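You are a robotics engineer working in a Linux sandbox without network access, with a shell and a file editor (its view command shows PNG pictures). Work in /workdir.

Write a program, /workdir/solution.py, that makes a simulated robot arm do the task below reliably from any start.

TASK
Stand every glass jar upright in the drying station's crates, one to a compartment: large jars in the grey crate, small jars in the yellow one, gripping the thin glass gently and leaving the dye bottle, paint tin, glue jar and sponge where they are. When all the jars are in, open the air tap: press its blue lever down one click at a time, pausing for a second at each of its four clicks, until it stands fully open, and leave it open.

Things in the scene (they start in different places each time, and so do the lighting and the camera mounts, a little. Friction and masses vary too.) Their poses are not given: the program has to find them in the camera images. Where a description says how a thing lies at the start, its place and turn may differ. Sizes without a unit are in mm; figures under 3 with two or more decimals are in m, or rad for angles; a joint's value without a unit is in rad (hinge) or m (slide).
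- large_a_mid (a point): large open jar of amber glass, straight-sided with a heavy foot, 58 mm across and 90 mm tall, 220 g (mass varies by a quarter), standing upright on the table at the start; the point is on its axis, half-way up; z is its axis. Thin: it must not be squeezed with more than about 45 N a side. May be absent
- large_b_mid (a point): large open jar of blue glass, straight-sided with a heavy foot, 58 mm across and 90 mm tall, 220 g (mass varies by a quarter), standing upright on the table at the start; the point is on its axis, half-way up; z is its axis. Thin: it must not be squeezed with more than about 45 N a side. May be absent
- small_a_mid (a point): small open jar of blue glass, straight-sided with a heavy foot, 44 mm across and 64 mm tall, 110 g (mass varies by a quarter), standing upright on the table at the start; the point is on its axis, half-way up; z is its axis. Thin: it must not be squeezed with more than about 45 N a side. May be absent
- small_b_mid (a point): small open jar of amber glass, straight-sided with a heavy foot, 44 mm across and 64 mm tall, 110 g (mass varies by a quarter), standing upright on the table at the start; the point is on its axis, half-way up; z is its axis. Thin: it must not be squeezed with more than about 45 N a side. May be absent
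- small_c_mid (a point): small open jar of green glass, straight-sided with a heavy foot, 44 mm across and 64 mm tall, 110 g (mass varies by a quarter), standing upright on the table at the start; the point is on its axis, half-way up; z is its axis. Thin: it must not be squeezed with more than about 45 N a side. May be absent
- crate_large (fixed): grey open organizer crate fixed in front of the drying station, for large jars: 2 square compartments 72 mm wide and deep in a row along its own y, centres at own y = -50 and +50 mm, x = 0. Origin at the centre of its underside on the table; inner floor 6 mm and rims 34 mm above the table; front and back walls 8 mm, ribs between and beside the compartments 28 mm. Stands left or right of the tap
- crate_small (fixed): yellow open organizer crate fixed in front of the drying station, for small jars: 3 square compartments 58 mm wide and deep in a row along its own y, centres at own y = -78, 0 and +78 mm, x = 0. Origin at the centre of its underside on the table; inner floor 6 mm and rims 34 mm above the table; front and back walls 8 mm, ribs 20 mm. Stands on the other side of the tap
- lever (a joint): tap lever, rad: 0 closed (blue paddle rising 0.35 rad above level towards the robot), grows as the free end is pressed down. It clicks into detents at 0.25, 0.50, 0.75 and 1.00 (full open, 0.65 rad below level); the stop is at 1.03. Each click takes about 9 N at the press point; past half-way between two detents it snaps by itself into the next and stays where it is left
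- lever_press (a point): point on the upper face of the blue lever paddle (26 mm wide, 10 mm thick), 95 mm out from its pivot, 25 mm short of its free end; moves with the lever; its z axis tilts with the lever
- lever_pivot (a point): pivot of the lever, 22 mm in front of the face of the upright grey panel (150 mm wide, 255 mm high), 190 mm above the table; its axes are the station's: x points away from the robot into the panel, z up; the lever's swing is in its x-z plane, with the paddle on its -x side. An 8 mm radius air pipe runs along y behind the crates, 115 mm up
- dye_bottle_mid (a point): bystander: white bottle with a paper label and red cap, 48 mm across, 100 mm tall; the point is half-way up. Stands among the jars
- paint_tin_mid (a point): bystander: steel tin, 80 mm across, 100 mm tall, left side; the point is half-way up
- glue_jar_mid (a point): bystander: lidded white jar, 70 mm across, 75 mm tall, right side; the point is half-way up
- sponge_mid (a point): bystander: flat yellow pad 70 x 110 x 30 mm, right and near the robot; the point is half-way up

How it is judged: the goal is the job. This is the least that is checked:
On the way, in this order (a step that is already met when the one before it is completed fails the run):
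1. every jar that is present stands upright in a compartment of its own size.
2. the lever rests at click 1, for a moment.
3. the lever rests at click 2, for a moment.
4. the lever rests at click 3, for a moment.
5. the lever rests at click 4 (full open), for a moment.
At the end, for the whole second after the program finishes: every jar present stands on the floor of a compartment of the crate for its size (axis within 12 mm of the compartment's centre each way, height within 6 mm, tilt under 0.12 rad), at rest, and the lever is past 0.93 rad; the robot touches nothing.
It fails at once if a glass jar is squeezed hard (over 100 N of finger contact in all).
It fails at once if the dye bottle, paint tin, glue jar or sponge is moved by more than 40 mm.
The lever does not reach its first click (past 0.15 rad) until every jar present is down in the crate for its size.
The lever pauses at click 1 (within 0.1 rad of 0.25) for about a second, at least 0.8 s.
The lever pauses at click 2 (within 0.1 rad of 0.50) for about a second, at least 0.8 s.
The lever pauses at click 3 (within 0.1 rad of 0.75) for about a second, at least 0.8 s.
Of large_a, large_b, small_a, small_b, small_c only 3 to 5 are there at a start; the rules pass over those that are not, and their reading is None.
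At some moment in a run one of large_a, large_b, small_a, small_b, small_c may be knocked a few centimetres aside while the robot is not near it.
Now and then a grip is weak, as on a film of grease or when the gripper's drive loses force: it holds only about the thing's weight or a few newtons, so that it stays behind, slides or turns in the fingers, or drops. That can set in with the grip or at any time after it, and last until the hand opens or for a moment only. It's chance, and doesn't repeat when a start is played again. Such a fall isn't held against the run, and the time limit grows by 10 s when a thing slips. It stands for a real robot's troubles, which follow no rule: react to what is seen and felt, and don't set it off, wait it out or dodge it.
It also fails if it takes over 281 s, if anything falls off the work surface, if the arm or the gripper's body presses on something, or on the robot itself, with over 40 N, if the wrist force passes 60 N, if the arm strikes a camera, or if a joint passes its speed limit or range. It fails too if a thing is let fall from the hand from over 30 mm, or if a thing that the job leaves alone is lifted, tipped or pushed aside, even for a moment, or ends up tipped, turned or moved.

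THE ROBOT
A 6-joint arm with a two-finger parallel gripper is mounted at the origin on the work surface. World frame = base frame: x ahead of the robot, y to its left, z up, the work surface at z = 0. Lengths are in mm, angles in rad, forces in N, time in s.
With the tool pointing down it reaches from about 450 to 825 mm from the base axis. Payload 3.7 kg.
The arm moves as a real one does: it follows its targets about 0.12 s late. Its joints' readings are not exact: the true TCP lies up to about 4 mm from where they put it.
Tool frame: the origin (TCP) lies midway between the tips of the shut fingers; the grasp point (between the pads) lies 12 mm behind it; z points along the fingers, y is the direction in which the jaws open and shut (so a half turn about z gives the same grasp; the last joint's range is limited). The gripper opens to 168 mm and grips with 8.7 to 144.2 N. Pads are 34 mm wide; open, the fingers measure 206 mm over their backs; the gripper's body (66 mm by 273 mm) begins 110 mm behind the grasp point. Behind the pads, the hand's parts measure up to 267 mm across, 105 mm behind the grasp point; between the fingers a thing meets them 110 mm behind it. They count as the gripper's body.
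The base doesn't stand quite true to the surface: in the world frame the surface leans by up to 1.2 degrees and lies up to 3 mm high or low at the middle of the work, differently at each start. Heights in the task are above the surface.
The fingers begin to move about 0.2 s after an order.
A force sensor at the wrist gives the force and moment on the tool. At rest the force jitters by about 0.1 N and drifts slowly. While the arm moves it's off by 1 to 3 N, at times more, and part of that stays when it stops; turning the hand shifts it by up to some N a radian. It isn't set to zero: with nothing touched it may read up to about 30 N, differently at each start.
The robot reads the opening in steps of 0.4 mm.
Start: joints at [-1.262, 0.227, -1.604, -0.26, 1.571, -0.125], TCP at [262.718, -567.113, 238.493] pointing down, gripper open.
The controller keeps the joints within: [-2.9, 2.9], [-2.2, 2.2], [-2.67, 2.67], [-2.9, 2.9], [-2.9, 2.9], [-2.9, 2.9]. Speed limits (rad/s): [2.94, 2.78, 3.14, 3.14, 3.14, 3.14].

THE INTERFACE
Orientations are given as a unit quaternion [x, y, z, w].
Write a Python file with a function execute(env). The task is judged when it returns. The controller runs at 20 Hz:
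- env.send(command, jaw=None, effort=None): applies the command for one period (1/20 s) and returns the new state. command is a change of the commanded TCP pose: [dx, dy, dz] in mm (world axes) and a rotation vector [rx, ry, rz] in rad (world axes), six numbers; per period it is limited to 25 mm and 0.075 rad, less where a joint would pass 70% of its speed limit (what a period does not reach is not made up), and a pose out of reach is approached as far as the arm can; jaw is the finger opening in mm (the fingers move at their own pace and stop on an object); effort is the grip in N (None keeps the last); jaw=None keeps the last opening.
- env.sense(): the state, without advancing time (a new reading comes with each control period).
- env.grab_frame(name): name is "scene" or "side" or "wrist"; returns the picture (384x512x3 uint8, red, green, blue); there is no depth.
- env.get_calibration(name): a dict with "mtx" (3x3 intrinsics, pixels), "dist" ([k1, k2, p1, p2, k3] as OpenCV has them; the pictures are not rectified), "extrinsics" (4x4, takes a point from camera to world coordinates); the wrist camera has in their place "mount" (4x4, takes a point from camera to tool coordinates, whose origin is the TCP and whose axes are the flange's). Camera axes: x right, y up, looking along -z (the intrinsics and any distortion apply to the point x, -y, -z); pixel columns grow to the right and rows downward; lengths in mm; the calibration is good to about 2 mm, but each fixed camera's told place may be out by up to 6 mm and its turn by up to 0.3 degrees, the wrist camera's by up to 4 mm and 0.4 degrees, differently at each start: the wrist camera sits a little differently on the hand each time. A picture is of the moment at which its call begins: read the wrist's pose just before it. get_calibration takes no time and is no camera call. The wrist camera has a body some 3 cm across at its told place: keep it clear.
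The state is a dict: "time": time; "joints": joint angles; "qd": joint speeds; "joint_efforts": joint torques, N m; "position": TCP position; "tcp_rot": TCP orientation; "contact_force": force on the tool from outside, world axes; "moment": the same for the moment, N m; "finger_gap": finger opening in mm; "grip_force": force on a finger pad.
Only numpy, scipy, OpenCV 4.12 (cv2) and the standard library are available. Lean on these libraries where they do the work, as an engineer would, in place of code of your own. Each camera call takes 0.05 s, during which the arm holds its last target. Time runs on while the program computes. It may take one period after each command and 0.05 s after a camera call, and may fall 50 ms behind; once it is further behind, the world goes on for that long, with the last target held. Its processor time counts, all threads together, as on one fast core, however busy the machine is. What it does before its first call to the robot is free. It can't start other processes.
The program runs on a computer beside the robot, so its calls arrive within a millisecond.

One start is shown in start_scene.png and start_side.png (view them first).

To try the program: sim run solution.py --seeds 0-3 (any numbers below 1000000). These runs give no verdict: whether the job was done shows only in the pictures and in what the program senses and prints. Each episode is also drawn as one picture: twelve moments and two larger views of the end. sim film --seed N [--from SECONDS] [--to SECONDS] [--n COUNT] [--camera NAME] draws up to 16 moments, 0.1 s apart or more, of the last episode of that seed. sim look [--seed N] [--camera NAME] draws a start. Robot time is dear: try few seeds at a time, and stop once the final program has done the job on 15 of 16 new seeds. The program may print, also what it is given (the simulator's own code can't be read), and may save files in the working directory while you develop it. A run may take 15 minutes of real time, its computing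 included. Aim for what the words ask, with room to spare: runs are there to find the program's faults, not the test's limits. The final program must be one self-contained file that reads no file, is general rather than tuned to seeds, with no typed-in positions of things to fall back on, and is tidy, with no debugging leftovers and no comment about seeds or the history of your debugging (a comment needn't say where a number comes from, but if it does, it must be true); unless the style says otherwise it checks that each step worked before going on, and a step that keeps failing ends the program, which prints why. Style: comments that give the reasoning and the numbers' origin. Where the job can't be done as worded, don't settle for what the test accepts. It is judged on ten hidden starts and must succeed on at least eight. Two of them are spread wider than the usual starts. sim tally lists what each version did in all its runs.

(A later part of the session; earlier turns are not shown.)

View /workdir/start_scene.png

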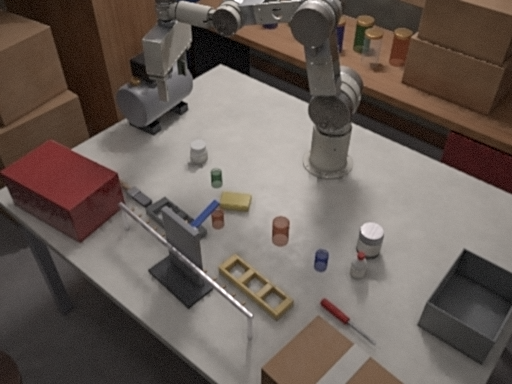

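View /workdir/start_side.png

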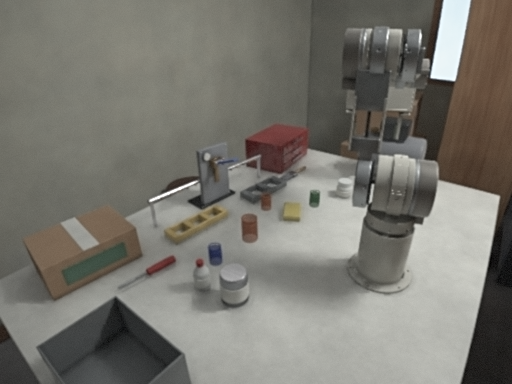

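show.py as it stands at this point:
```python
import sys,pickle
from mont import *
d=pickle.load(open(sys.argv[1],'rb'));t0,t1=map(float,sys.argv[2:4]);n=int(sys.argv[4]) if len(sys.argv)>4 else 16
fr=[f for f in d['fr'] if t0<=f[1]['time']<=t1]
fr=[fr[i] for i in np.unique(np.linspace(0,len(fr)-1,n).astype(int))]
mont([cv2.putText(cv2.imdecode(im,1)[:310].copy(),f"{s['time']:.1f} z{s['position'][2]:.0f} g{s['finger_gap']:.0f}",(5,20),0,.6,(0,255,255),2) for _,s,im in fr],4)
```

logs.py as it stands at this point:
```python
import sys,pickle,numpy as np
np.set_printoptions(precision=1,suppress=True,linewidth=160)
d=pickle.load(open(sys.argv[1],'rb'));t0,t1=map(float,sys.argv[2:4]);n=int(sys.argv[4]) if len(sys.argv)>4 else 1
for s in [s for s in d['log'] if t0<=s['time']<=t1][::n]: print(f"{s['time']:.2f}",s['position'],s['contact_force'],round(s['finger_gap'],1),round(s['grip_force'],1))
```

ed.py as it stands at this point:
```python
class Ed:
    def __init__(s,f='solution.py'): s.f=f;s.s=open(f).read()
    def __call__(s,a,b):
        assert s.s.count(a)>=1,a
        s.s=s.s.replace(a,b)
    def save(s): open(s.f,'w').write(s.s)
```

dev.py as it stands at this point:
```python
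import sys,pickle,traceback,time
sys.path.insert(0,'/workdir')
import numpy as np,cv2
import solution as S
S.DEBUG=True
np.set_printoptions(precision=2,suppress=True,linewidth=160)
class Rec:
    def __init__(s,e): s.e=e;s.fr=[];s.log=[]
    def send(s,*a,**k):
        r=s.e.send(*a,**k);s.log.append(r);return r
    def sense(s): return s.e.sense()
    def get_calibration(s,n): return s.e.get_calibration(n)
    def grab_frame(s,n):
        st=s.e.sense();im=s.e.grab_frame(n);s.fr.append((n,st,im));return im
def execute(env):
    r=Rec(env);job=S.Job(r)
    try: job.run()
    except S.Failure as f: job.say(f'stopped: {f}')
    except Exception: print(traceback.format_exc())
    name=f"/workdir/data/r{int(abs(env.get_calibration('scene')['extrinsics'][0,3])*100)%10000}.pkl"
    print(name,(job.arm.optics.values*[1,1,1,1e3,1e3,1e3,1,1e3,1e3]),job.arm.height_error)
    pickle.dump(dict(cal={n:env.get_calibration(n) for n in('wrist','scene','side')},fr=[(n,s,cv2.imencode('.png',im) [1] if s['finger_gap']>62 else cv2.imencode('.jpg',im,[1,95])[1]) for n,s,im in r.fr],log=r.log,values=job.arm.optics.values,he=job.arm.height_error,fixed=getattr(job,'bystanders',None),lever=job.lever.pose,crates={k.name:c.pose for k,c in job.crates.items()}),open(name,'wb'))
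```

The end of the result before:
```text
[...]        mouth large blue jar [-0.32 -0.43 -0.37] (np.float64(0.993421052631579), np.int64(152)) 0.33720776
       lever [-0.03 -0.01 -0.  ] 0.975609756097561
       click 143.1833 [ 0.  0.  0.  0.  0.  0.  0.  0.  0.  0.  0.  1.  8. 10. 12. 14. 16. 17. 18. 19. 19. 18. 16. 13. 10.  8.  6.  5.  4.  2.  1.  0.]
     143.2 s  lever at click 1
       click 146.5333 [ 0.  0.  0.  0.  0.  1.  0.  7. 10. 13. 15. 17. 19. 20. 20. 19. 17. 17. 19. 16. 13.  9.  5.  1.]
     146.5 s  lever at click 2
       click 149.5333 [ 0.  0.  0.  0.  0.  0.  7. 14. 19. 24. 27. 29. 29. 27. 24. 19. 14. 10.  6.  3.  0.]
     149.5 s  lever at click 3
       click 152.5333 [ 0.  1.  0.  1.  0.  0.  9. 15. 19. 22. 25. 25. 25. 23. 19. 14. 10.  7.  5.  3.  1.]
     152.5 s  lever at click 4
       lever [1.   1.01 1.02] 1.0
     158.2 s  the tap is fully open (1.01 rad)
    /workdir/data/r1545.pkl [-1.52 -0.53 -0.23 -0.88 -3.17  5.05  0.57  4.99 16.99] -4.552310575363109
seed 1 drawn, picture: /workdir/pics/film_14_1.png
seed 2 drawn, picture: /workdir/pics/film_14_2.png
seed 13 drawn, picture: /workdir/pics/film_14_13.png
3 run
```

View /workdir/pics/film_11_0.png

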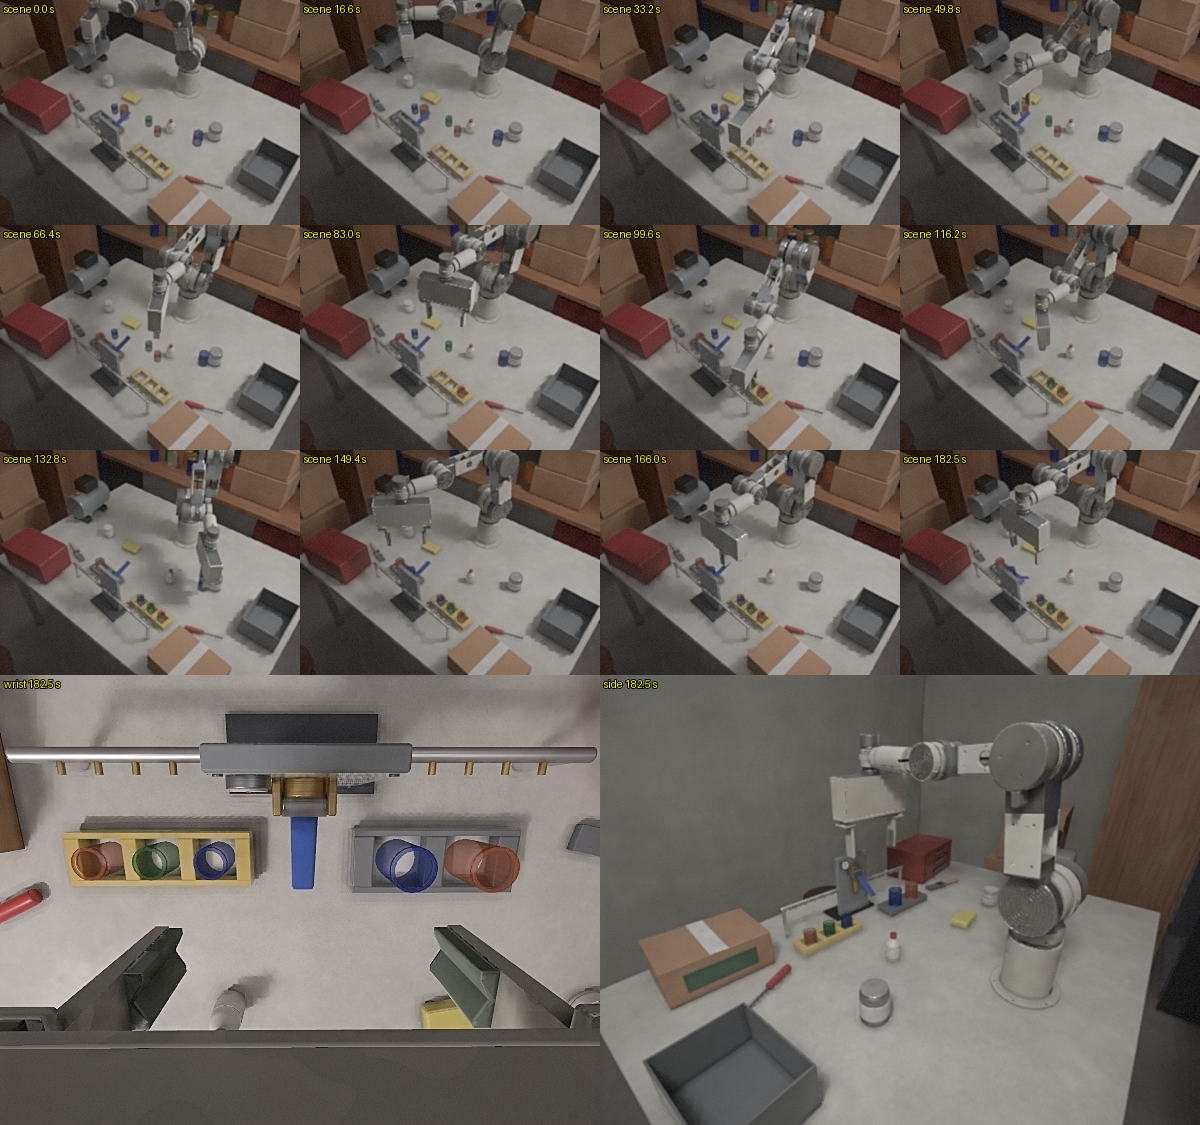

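```bash
cd /workdir; python3 show.py data/r9071.pkl 95.5 102 8; cp m.png m1.png;python3 show.py data/r9071.pkl 170 178 4; cp m.png m2.png; python3 show.py data/r9071.pkl 42 60 12; cp m.png m3.png; python3 show.py data/r1545.pkl 42 60 12; python3 -c "
import cv2,numpy as np
cv2.imwrite('m1.png',np.vstack([cv2.imread(f) for f in ('m1.png','m2.png')]));cv2.imwrite('m.png',np.vstack([cv2.imread(f) for f in ('m3.png','m.png')]))"; python3 logs.py data/r9071.pkl 95.5 97.5 2
```

View /workdir/m1.png

View /workdir/m.png

```text
95.57 [420.4 -71.8  77.1] [ 0.1  0.7 -8.1] 43.7 15.0
95.67 [420.6 -61.9  77.3] [-0.4 -2.5 -8.2] 43.7 15.0
95.82 [421.1 -42.5  77.6] [-0.5  0.2 -7.9] 43.7 15.0
95.92 [422.1 -34.2  77.5] [-1.7 -1.7 -7.9] 43.7 15.0
96.07 [425.7 -22.1  77.4] [ 0.3 -1.3 -8.3] 43.7 15.0
96.17 [427.4 -15.5  77.1] [ 0.2 -3.3 -8.6] 43.7 15.0
96.32 [430.3   0.7  77.4] [ 0.6  0.1 -7.2] 43.7 15.0
96.42 [431.    4.5  77.1] [-0.4 -0.5 -8.2] 43.7 15.0
96.52 [432.3   3.8  76.8] [-0.7 -1.3 -7.6] 43.7 15.0
96.62 [433.1   3.1  74.8] [ 0.3 -1.3 -7.2] 43.7 15.0
96.72 [432.6   3.   70.5] [-0.4 -1.1 -7.2] 43.7 15.0
96.82 [432.3   3.1  65.1] [ 0.  -1.5 -7.4] 43.7 15.0
96.92 [431.9   3.2  59.2] [-0.4 -1.6 -7.8] 43.7 15.0
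97.02 [431.8   3.2  53.6] [-0.2 -1.7 -8.2] 43.7 15.0
97.12 [431.6   3.3  48.5] [-0.  -1.3 -7.9] 43.7 15.0
97.22 [431.5   3.6  44.3] [-0.2 -1.8 -8.2] 43.7 15.0
97.32 [431.6   3.7  41.7] [-0.2 -1.6 -8.1] 43.7 15.0
97.42 [431.8   3.8  40.3] [-0.4 -1.7 -8.1] 43.7 15.0
```

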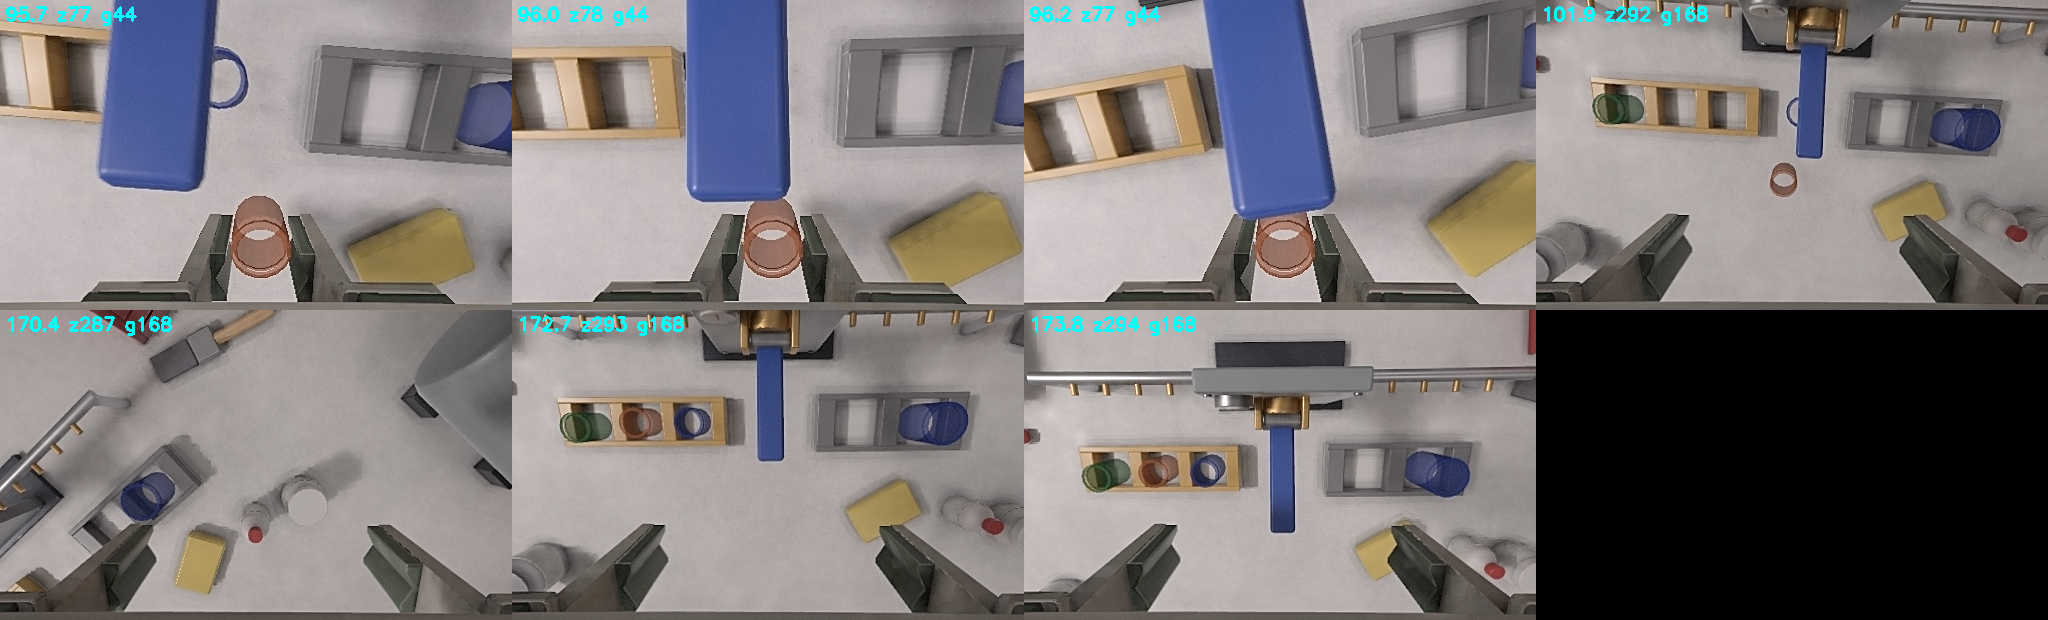

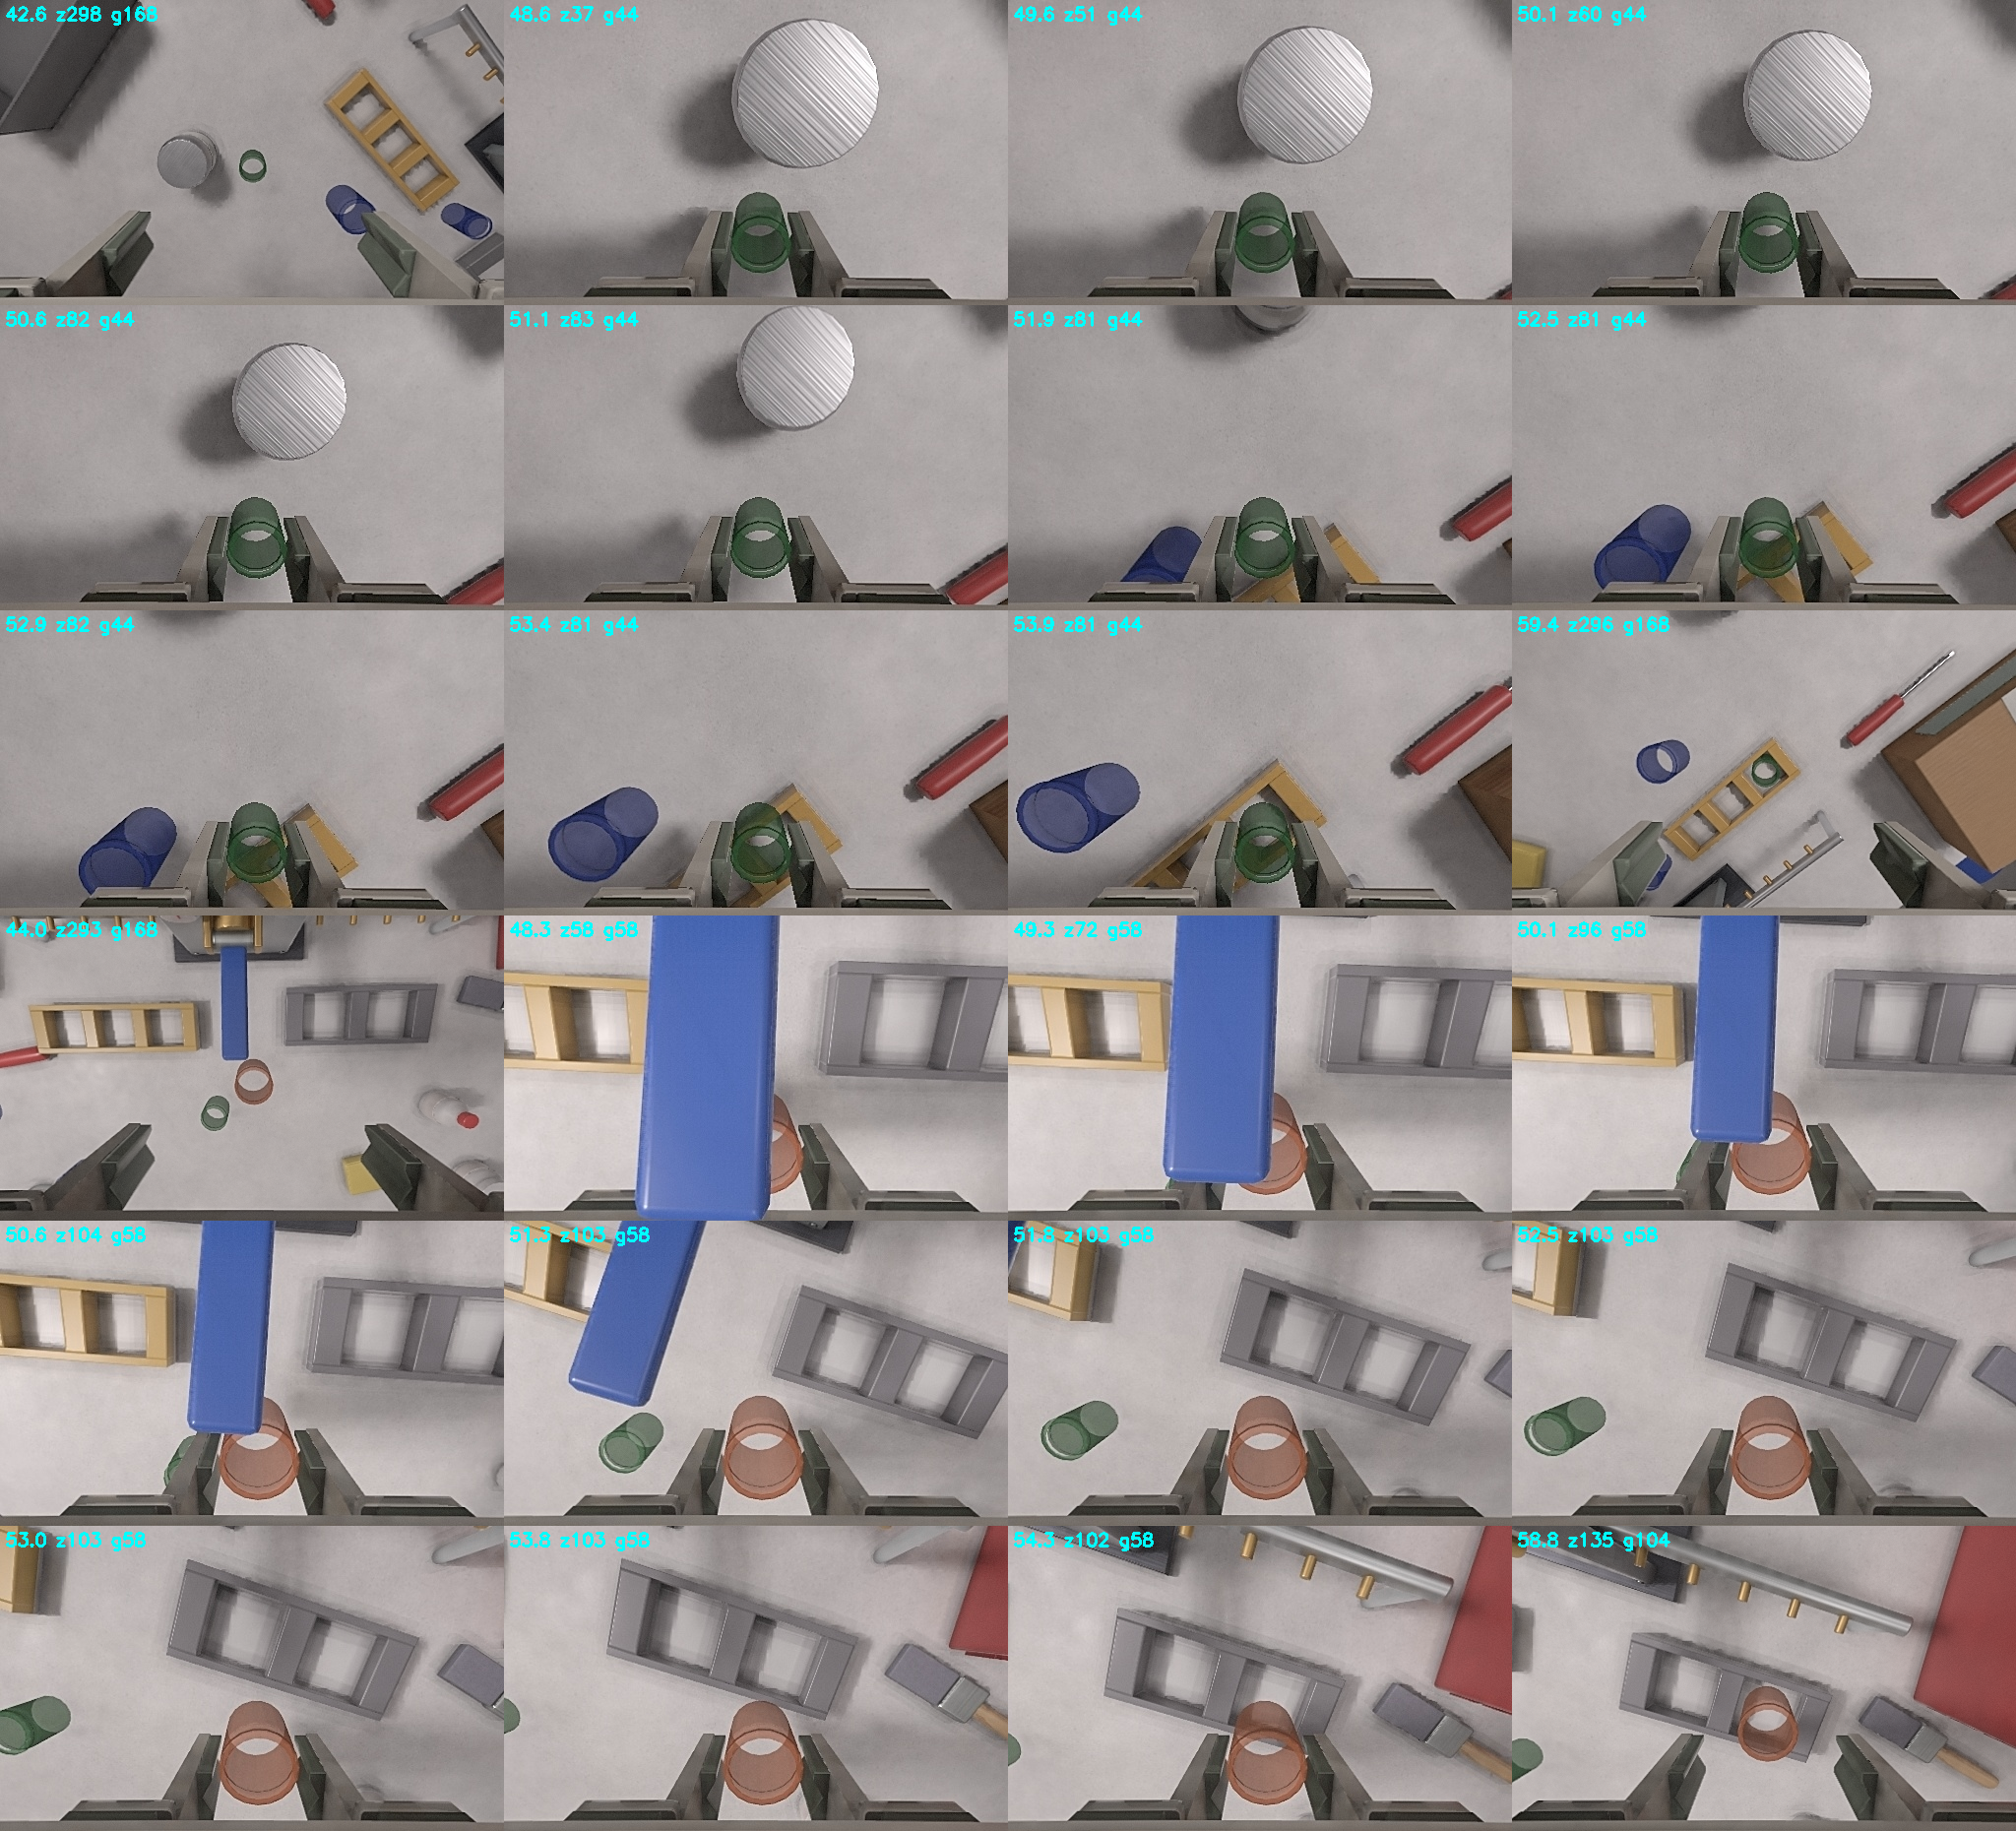

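```bash
cd /workdir; python3 - <<'E'
from ed import *
r=Ed()
r('''    def without(self, corners):
        """This view, less what a convex body with these corners hides."""
        view = copy.copy(self)
        view.clear = self.clear.copy()
        if (apply(self.matrix, corners)[:, 2] > 20).all():
            cv2.fillConvexPoly(view.clear, cv2.convexHull(np.int32(project(self.matrix, corners))), 0)
        return view
''','''    def without(self, points):
        """This view, less what is hidden by a convex body with these points on it."""
        view = copy.copy(self)
        view.clear = self.clear.copy()
        points = points[apply(self.matrix, points)[:, 2] > 5]      # those in front of the camera
        if len(points):
            cv2.fillConvexPoly(view.clear, cv2.convexHull(np.int32(project(self.matrix, points))), 0)
        return view
''')
s=r.s;a=s.index("def skin(");b=s.index("def hand_skin");sk=s[a:b];r(sk,"");r("def cylinder(",sk+"def cylinder(")
r("box((-124, 0), (-16, 16), (-8, 8))","skin((-124, 0), (-16, 16), (-8, 8), 20)")
r("box((0, 45), (-78, 78), (0, 258))","skin((0, 45), (-78, 78), (0, 258), 45)")
s=r.s;a=s.index("class Grip:");b=s.index("    def watch(self)")
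r(s[a:b],'''class Grip:
    """Closes the fingers on a jar, and tells from then on whether it stays put in them."""

    def __init__(self, arm, jar, unmask):
        self.arm, self.unmask, self.width = arm, unmask, 2 * jar.kind.radius
        arm.jaws(0.0, GRIP_FORCE)
        self.world_to_tool = np.linalg.inv(arm.tool())
        self.expected, self.jar = jar.pose[:2], copy.deepcopy(jar)
        self.measured, self.slipped, self.periods = False, False, 0

    @property
    def empty(self):
        return self.arm.state["finger_gap"] < self.width - 8

    @property
    def offset(self):
        """How far an upright jar's axis is from the TCP along the pads; the jaws centre it the other way."""
        return apply(self.world_to_tool @ self.arm.optics.table, [*self.jar.pose, self.jar.kind.height / 2])[0]

    def check(self):
        """True while all is well.  The camera rides on the hand, so a firmly
        held jar keeps its outline in the picture; a slide of 5 mm or so loses it."""
        self.slipped |= abs(self.arm.state["finger_gap"] - self.width) > 4
        if self.slipped:
            return False
        view = self.unmask(self.arm.snap())
        view.world_to_tool = self.world_to_tool       # as if the hand had not moved
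        if self.jar.support([view])[1] < self.jar.kind.radius:
            return True                               # the lever is in the way
        if not self.measured:
            fit([self.jar], [view], (5, 2))
            self.measured, self.jar.tint = True, None     # over the yellow crate the glass changes hue
        support = self.jar.support([view])[0]
        if DEBUG and support < 0.85: print("   held", self.arm.state["time"], self.jar.support([view]), self.arm.state["finger_gap"], self.arm.state["grip_force"])
        self.slipped = support < 0.55 or np.linalg.norm(self.jar.pose[:2] - self.expected) > 7
        return not self.slipped

''')
r("unmask","past_station")
r("Grip(arm, jar)","Grip(arm, jar, self.past_station)")
r("if grip.centred and grip.check():","if grip.check():");r("if not (grip.centred and grip.check()):","if not grip.check():")
r('''        arm, above = self.arm, self.arm.pose.copy()
        for offset in ((0, 0), (4, 4), (-4, -4), (4, -4), (-4, 4)):
            if any(offset):
                arm.follow([[*arm.pose[:2], *above[2:]], [*(goal + offset), *above[2:]]], 60.0)
                arm.settle()
''','''        arm, above = self.arm, self.arm.pose.copy()
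        if DEBUG: print("   offset", grip.offset)
        aim = goal - grip.offset * np.array([np.cos(above[3]), np.sin(above[3])])
        for nudge in ((0, 0), (4, 4), (-4, -4), (4, -4), (-4, 4)):
            if arm.pose[2] < above[2] or np.linalg.norm(aim + nudge - above[:2]) > 1:
                arm.follow([[*arm.pose[:2], *above[2:]], [*(aim + nudge), *above[2:]]], 60.0)
''')
r('''from above and from further back; the paddle's outline gives its angle."""
        views = []
        for back in (170, PRESS_RADIUS):
            self.arm.travel(*apply(planar(*self.lever.pose), [-back, 0, 0])[:2], self.lever.pose[2])
''','''from both sides; the paddle's outline gives its angle."""
        views = []
        for side in sorted((-110, 110), key=lambda side: abs(side - self.arm.pose[1])):
            self.arm.travel(*apply(planar(*self.lever.pose), [-125, side, 0])[:2], self.lever.pose[2])
''')
r('''            arm.jaws(0.0, GRIP_FORCE)
            if not arm.follow([[*start[:2], TRAVEL_HEIGHT, *start[3:]], start], 100.0, limit=8.0):
''','''            arm.travel(*start[:2], start[3])
            arm.jaws(0.0, GRIP_FORCE)
            if not arm.follow([start], 80.0, limit=8.0):
''')
r("            arm.jaws(FULL_GAP)\n        raise","            arm.jaws(FULL_GAP, wait=False)\n        raise")
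r("depth > 0.1 ","depth > 0.05 ")
r('''print("   click", arm.state["time"], np.round(felt[::2]))''','''print("   click", round(max(felt)), round(felt[-1]))''')
r('''print("   mouth", jar.name, mouth.pose - expected, mouth.support(views), depth)''','''print("   mouth", mouth.pose - expected, np.round([mouth.support(views)[0], depth], 2))''')
r.save()
E
sim run dev.py --seeds 2,14,15,42
```

```text
seed 2: ran (182.07 s, 6.22 s of it while the program computed)
  peaks (forces smoothed over 0.04 s; joint_speed as a share of its limit): {'wrist_N': 27.81, 'joint_speed': 0.41}
  printed:
      39.7 s  found: small amber jar, large blue jar, small green jar, small blue jar
       plan small green jar [370.57 320.62] [2.36 2.36] 38.49999237060547 46.0
       offset 0.435226055718843
       lowered -5.0
       mouth [-3.61 -0.63 -2.79] [0.95 0.15]
      59.9 s  the small green jar stands in its crate
       plan large blue jar [422.84 150.49] [0.   0.26] 47.437992095947266 46.0
       offset 0.42839324555330904
       lowered 1.5634184188391345
       mouth [-0.77 -0.58 -2.82] [1.   0.42]
      81.8 s  the large blue jar stands in its crate
       plan small amber jar [ 439.21 -412.97] [ 0.26 -1.31] 33.97674560546875 46.0
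       offset -0.10423188601794209
       lowered 1.4867484286325237
       mouth [-1.11  1.44 -4.83] [1.   0.19]
     106.3 s  the small amber jar stands in its crate
       restand [537.64 -24.47] [540.23 -21.89  38.12  -2.36  -0.65] [540.23 -21.89  50.12  -2.36  -0.65] [443.53  -4.    38.12  -1.86  -0.65]
       lowered 1.3379083491489538
     127.1 s  moved the small blue jar to free table
       plan small blue jar [441.4   -6.95] [2.36 1.83] 8.992250442504883 46.0
       offset 0.6284700291343484
       lowered 1.5296758969737496
       mouth [-0.28 -2.15 -5.3 ] [1.   0.19]
     147.0 s  the small blue jar stands in its crate
       mouth [-4.43  4.18 -0.7 ] [0.92 0.16]
       mouth [-0.88 -0.31 -0.67] [1.   0.39]
       mouth [-0.82  0.26  0.22] [0.99 0.2 ]
       mouth [ 0.01 -0.45  1.81] [1.   0.19]
       lever [0.02] 0.7560975609756098
       click 19 0
     166.4 s  lever at click 1
       click 20 0
     169.8 s  lever at click 2
       click 28 0
     172.8 s  lever at click 3
       click 25 0
     175.8 s  lever at click 4
       lever [1.   1.01] 0.975609756097561
     180.2 s  the tap is fully open (1.01 rad)
    /workdir/data/r9071.pkl [-0.15 -3.42 -1.55  0.74 -2.57  3.28 -0.06 14.16  1.44] -3.0877213267524866
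seed 14: ran (206.72 s, 7.17 s of it while the program computed)
  peaks (forces smoothed over 0.04 s; joint_speed as a share of its limit): {'wrist_N': 28.08, 'joint_speed': 0.39}
  printed:
      39.3 s  found: large amber jar, small green jar, small blue jar, small amber jar, large blue jar
       plan small amber jar [384.07 172.97] [0.   0.26] 70.0 46.0
       offset -0.437955851321874
       lowered 1.2383727594468326
       mouth [ 0.26 -0.49 -0.35] [0.95 0.18]
      65.8 s  the small amber jar stands in its crate
       plan large blue jar [ 372.8  -217.72] [0. 0.] 56.968990325927734 100.0
       offset 0.6606112190175963
       lowered 0.8682892636976476
       mouth [-0.77 -0.39 -3.71] [1.   0.27]
      88.2 s  the large blue jar stands in its crate
       plan small blue jar [387.9  315.31] [-0.26  1.31] 47.437992095947266 46.0
       offset -0.4012321826764378
       lowered 1.2196937572837783
       mouth [0.18 0.35 2.23] [1.   0.15]
     112.1 s  the small blue jar stands in its crate
       plan small green jar [541.78 354.45] [-1.57 -1.83] 20.49224853515625 46.0
       offset -0.3742954977540762
       lowered 1.1109241314293357
       mouth [-0.23 -3.52  2.46] [0.97 0.16]
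     139.8 s  the small green jar stands in its crate
       restand [484.67  -7.4 ] [485.42  -7.61  54.35  -0.26   0.13] [485.42  -7.61  66.35  -0.26   0.13] [470.76  -2.7   54.35  -0.26   0.13]
       lowered 0.6169383875947929
     154.3 s  moved the large amber jar to free table
       plan large amber jar [469.8   -3.36] [ 0.   -1.05] 22.5 46.0
       offset 0.25137994950210896
       lowered 0.8198617884469002
       mouth [ 0.04 -0.26 -2.32] [1.   0.29]
     171.0 s  the large amber jar stands in its crate
       mouth [-4.86  3.8   0.85] [0.82 0.17]
       mouth [ 0.14 -0.52 -0.63] [0.98 0.34]
       mouth [-0.25 -1.08  0.01] [0.99 0.12]
       mouth [-0.18  0.14  0.57] [1.   0.12]
       mouth [-0.03 -1.13  0.08] [1.   0.26]
       lever [0.01] 0.7926829268292683
       click 19 0
     191.0 s  lever at click 1
       click 19 0
     194.3 s  lever at click 2
       click 28 0
     197.3 s  lever at click 3
       click 25 1
     200.3 s  lever at click 4
       lever [1.] 0.9146341463414634
     204.8 s  the tap is fully open (1.00 rad)
    /workdir/data/r8275.pkl [-1.09 -1.89  1.59  2.33  2.59  6.48  0.4  -7.19 -7.18] -1.2216771774094255
seed 15: ran (182.11 s, 6.26 s of it while the program computed)
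  peaks (forces smoothed over 0.04 s; joint_speed as a share of its limit): {'wrist_N': 29.3, 'joint_speed': 0.41}
  printed:
      40.1 s  found: large blue jar, small blue jar, small amber jar, large amber jar, small green jar
      44.4 s  the small amber jar is 73 mm from where it was
       plan small amber jar [ 546.35 -113.91] [0. 0.] 10.0 97.0
       offset -0.2995906765586369
       lowered 0.7911873150757316
       mouth [-0.13 -1.23 -0.91] [0.98 0.19]
      62.3 s  the small amber jar stands in its crate
       plan large amber jar [440.74 182.9 ] [2.62 2.62] 89.3837356567383 46.0
       offset 0.44398470823568914
       lowered 0.7492968155291493
       mouth [ 0.34  0.28 -0.07] [1.   0.27]
      81.8 s  the large amber jar stands in its crate
       plan small blue jar [ 349.71 -266.25] [1.57 1.57] 52.99224853515625 46.0
       offset 0.5466792381457708
       lowered 0.9617682359623672
       mouth [0.78 0.19 0.09] [0.98 0.13]
     104.0 s  the small blue jar stands in its crate
       plan small green jar [535.72  84.5 ] [-0.26 -2.09] 30.0 46.0
       offset -0.42024944344325377
       lowered 0.9696948257007136
       mouth [-0.56  0.42 -0.71] [1.   0.09]
     124.7 s  the small green jar stands in its crate
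       plan large blue jar [ 386.69 -393.34] [-0.52 -1.05] 38.445743560791016 46.0
       offset -0.5573861215514171
       lowered 0.7476247965712872
       mouth [-0.08 -0.45  0.03] [0.98 0.38]
     146.4 s  the large blue jar stands in its crate
       mouth [ 0.52 -2.54  0.36] [0.95 0.19]
       mouth [ 4.59 -1.21  0.27] [0.99 0.32]
       mouth [ 2.68 -3.82  0.24] [0.99 0.15]
       mouth [3.76 0.02 0.44] [0.95 0.12]
       mouth [2.43 1.28 0.  ] [0.98 0.36]
       lever [-0.03 -0.01] 0.8902439024390244
       click 20 0
     166.4 s  lever at click 1
       click 20 0
     169.8 s  lever at click 2
       click 29 1
     172.8 s  lever at click 3
       click 26 4
     175.8 s  lever at click 4
       lever [0.96 1.   1.01] 0.7682926829268293
     180.3 s  the tap is fully open (0.99 rad)
    /workdir/data/r7333.pkl [ 4.22  1.34 -2.4  14.77  2.12  7.03 -0.55 16.03 -1.72] -4.405483961841185
seed 42: ran (196.64 s, 7.14 s of it while the program computed)
  peaks (forces smoothed over 0.04 s; joint_speed as a share of its limit): {'wrist_N': 29.6, 'joint_speed': 0.39}
  printed:
      39.0 s  found: small amber jar, large blue jar, small green jar, small blue jar, large amber jar
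      42.1 s  the large blue jar is 68 mm from where it was
       plan small blue jar [433.99 223.81] [2.88 2.88] 43.445743560791016 46.0
       offset 0.35242035928456517
       lowered 0.36538347113130953
       mouth [ 0.39 -0.23 -1.  ] [1.   0.18]
      59.3 s  the small blue jar stands in its crate
       plan small green jar [548.27 389.58] [0.79 1.31] 8.992250442504883 46.0
       offset -0.006657845096128767
       lowered 0.9909774447555506
       mouth [ 0.28 -0.61 -1.46] [0.98 0.14]
      78.4 s  the small green jar stands in its crate
       plan large amber jar [409.02 100.06] [0.52 0.52] 45.9844970703125 46.0
       offset -0.4367558381141521
       lowered 0.5213549627158329
       mouth [ 0.57 -1.02 -0.41] [1.   0.26]
      99.8 s  the large amber jar stands in its crate
       plan small amber jar [ 518.99 -368.38] [0.52 1.83] 39.468994140625 46.0
       offset 0.007171396040064337
       lowered 0.7477196386974896
       mouth [ 0.9  -0.88 -2.02] [0.94 0.27]
     124.3 s  the small amber jar stands in its crate
       restand [577.8  -22.99] [578.95 -21.    54.76  -2.09  -0.39] [578.95 -21.    66.76  -2.09  -0.39] [496.15 -10.51  54.76  -2.09  -0.39]
       lowered 0.7323441589348789
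     142.4 s  moved the large blue jar to free table
       plan large blue jar [498.3  -12.71] [0.26 1.05] 18.484498977661133 46.0
       offset 0.3540466364150916
       lowered 0.5737028014301586
       mouth [ 1.16 -0.06 -0.35] [1.   0.41]
     160.9 s  the large blue jar stands in its crate
       mouth [ 5.86 -0.54 -0.33] [0.96 0.18]
       mouth [ 2.72 -2.66  0.33] [0.99 0.15]
       mouth [ 0.58 -3.6  -0.07] [1.   0.29]
       mouth [ 4.15 -3.35  0.67] [0.93 0.34]
       mouth [ 2.09 -3.74 -0.14] [1.   0.44]
       lever [-0.03 -0.01] 0.9634146341463414
       click 20 0
     180.9 s  lever at click 1
       click 20 1
     184.2 s  lever at click 2
       click 30 1
     187.2 s  lever at click 3
       click 26 4
     190.2 s  lever at click 4
       lever [1.] 0.9024390243902439
     194.7 s  the tap is fully open (1.00 rad)
    /workdir/data/r7915.pkl [ 3.08 -3.46 -0.52  2.   -2.11  9.86 -0.5  10.91 -0.38] 0.37451156325474955
seed 2 drawn, picture: /workdir/pics/film_18_2.png
seed 14 drawn, picture: /workdir/pics/film_18_14.png
seed 15 drawn, picture: /workdir/pics/film_18_15.png
seed 42 drawn, picture: /workdir/pics/film_18_42.png
4 run
```

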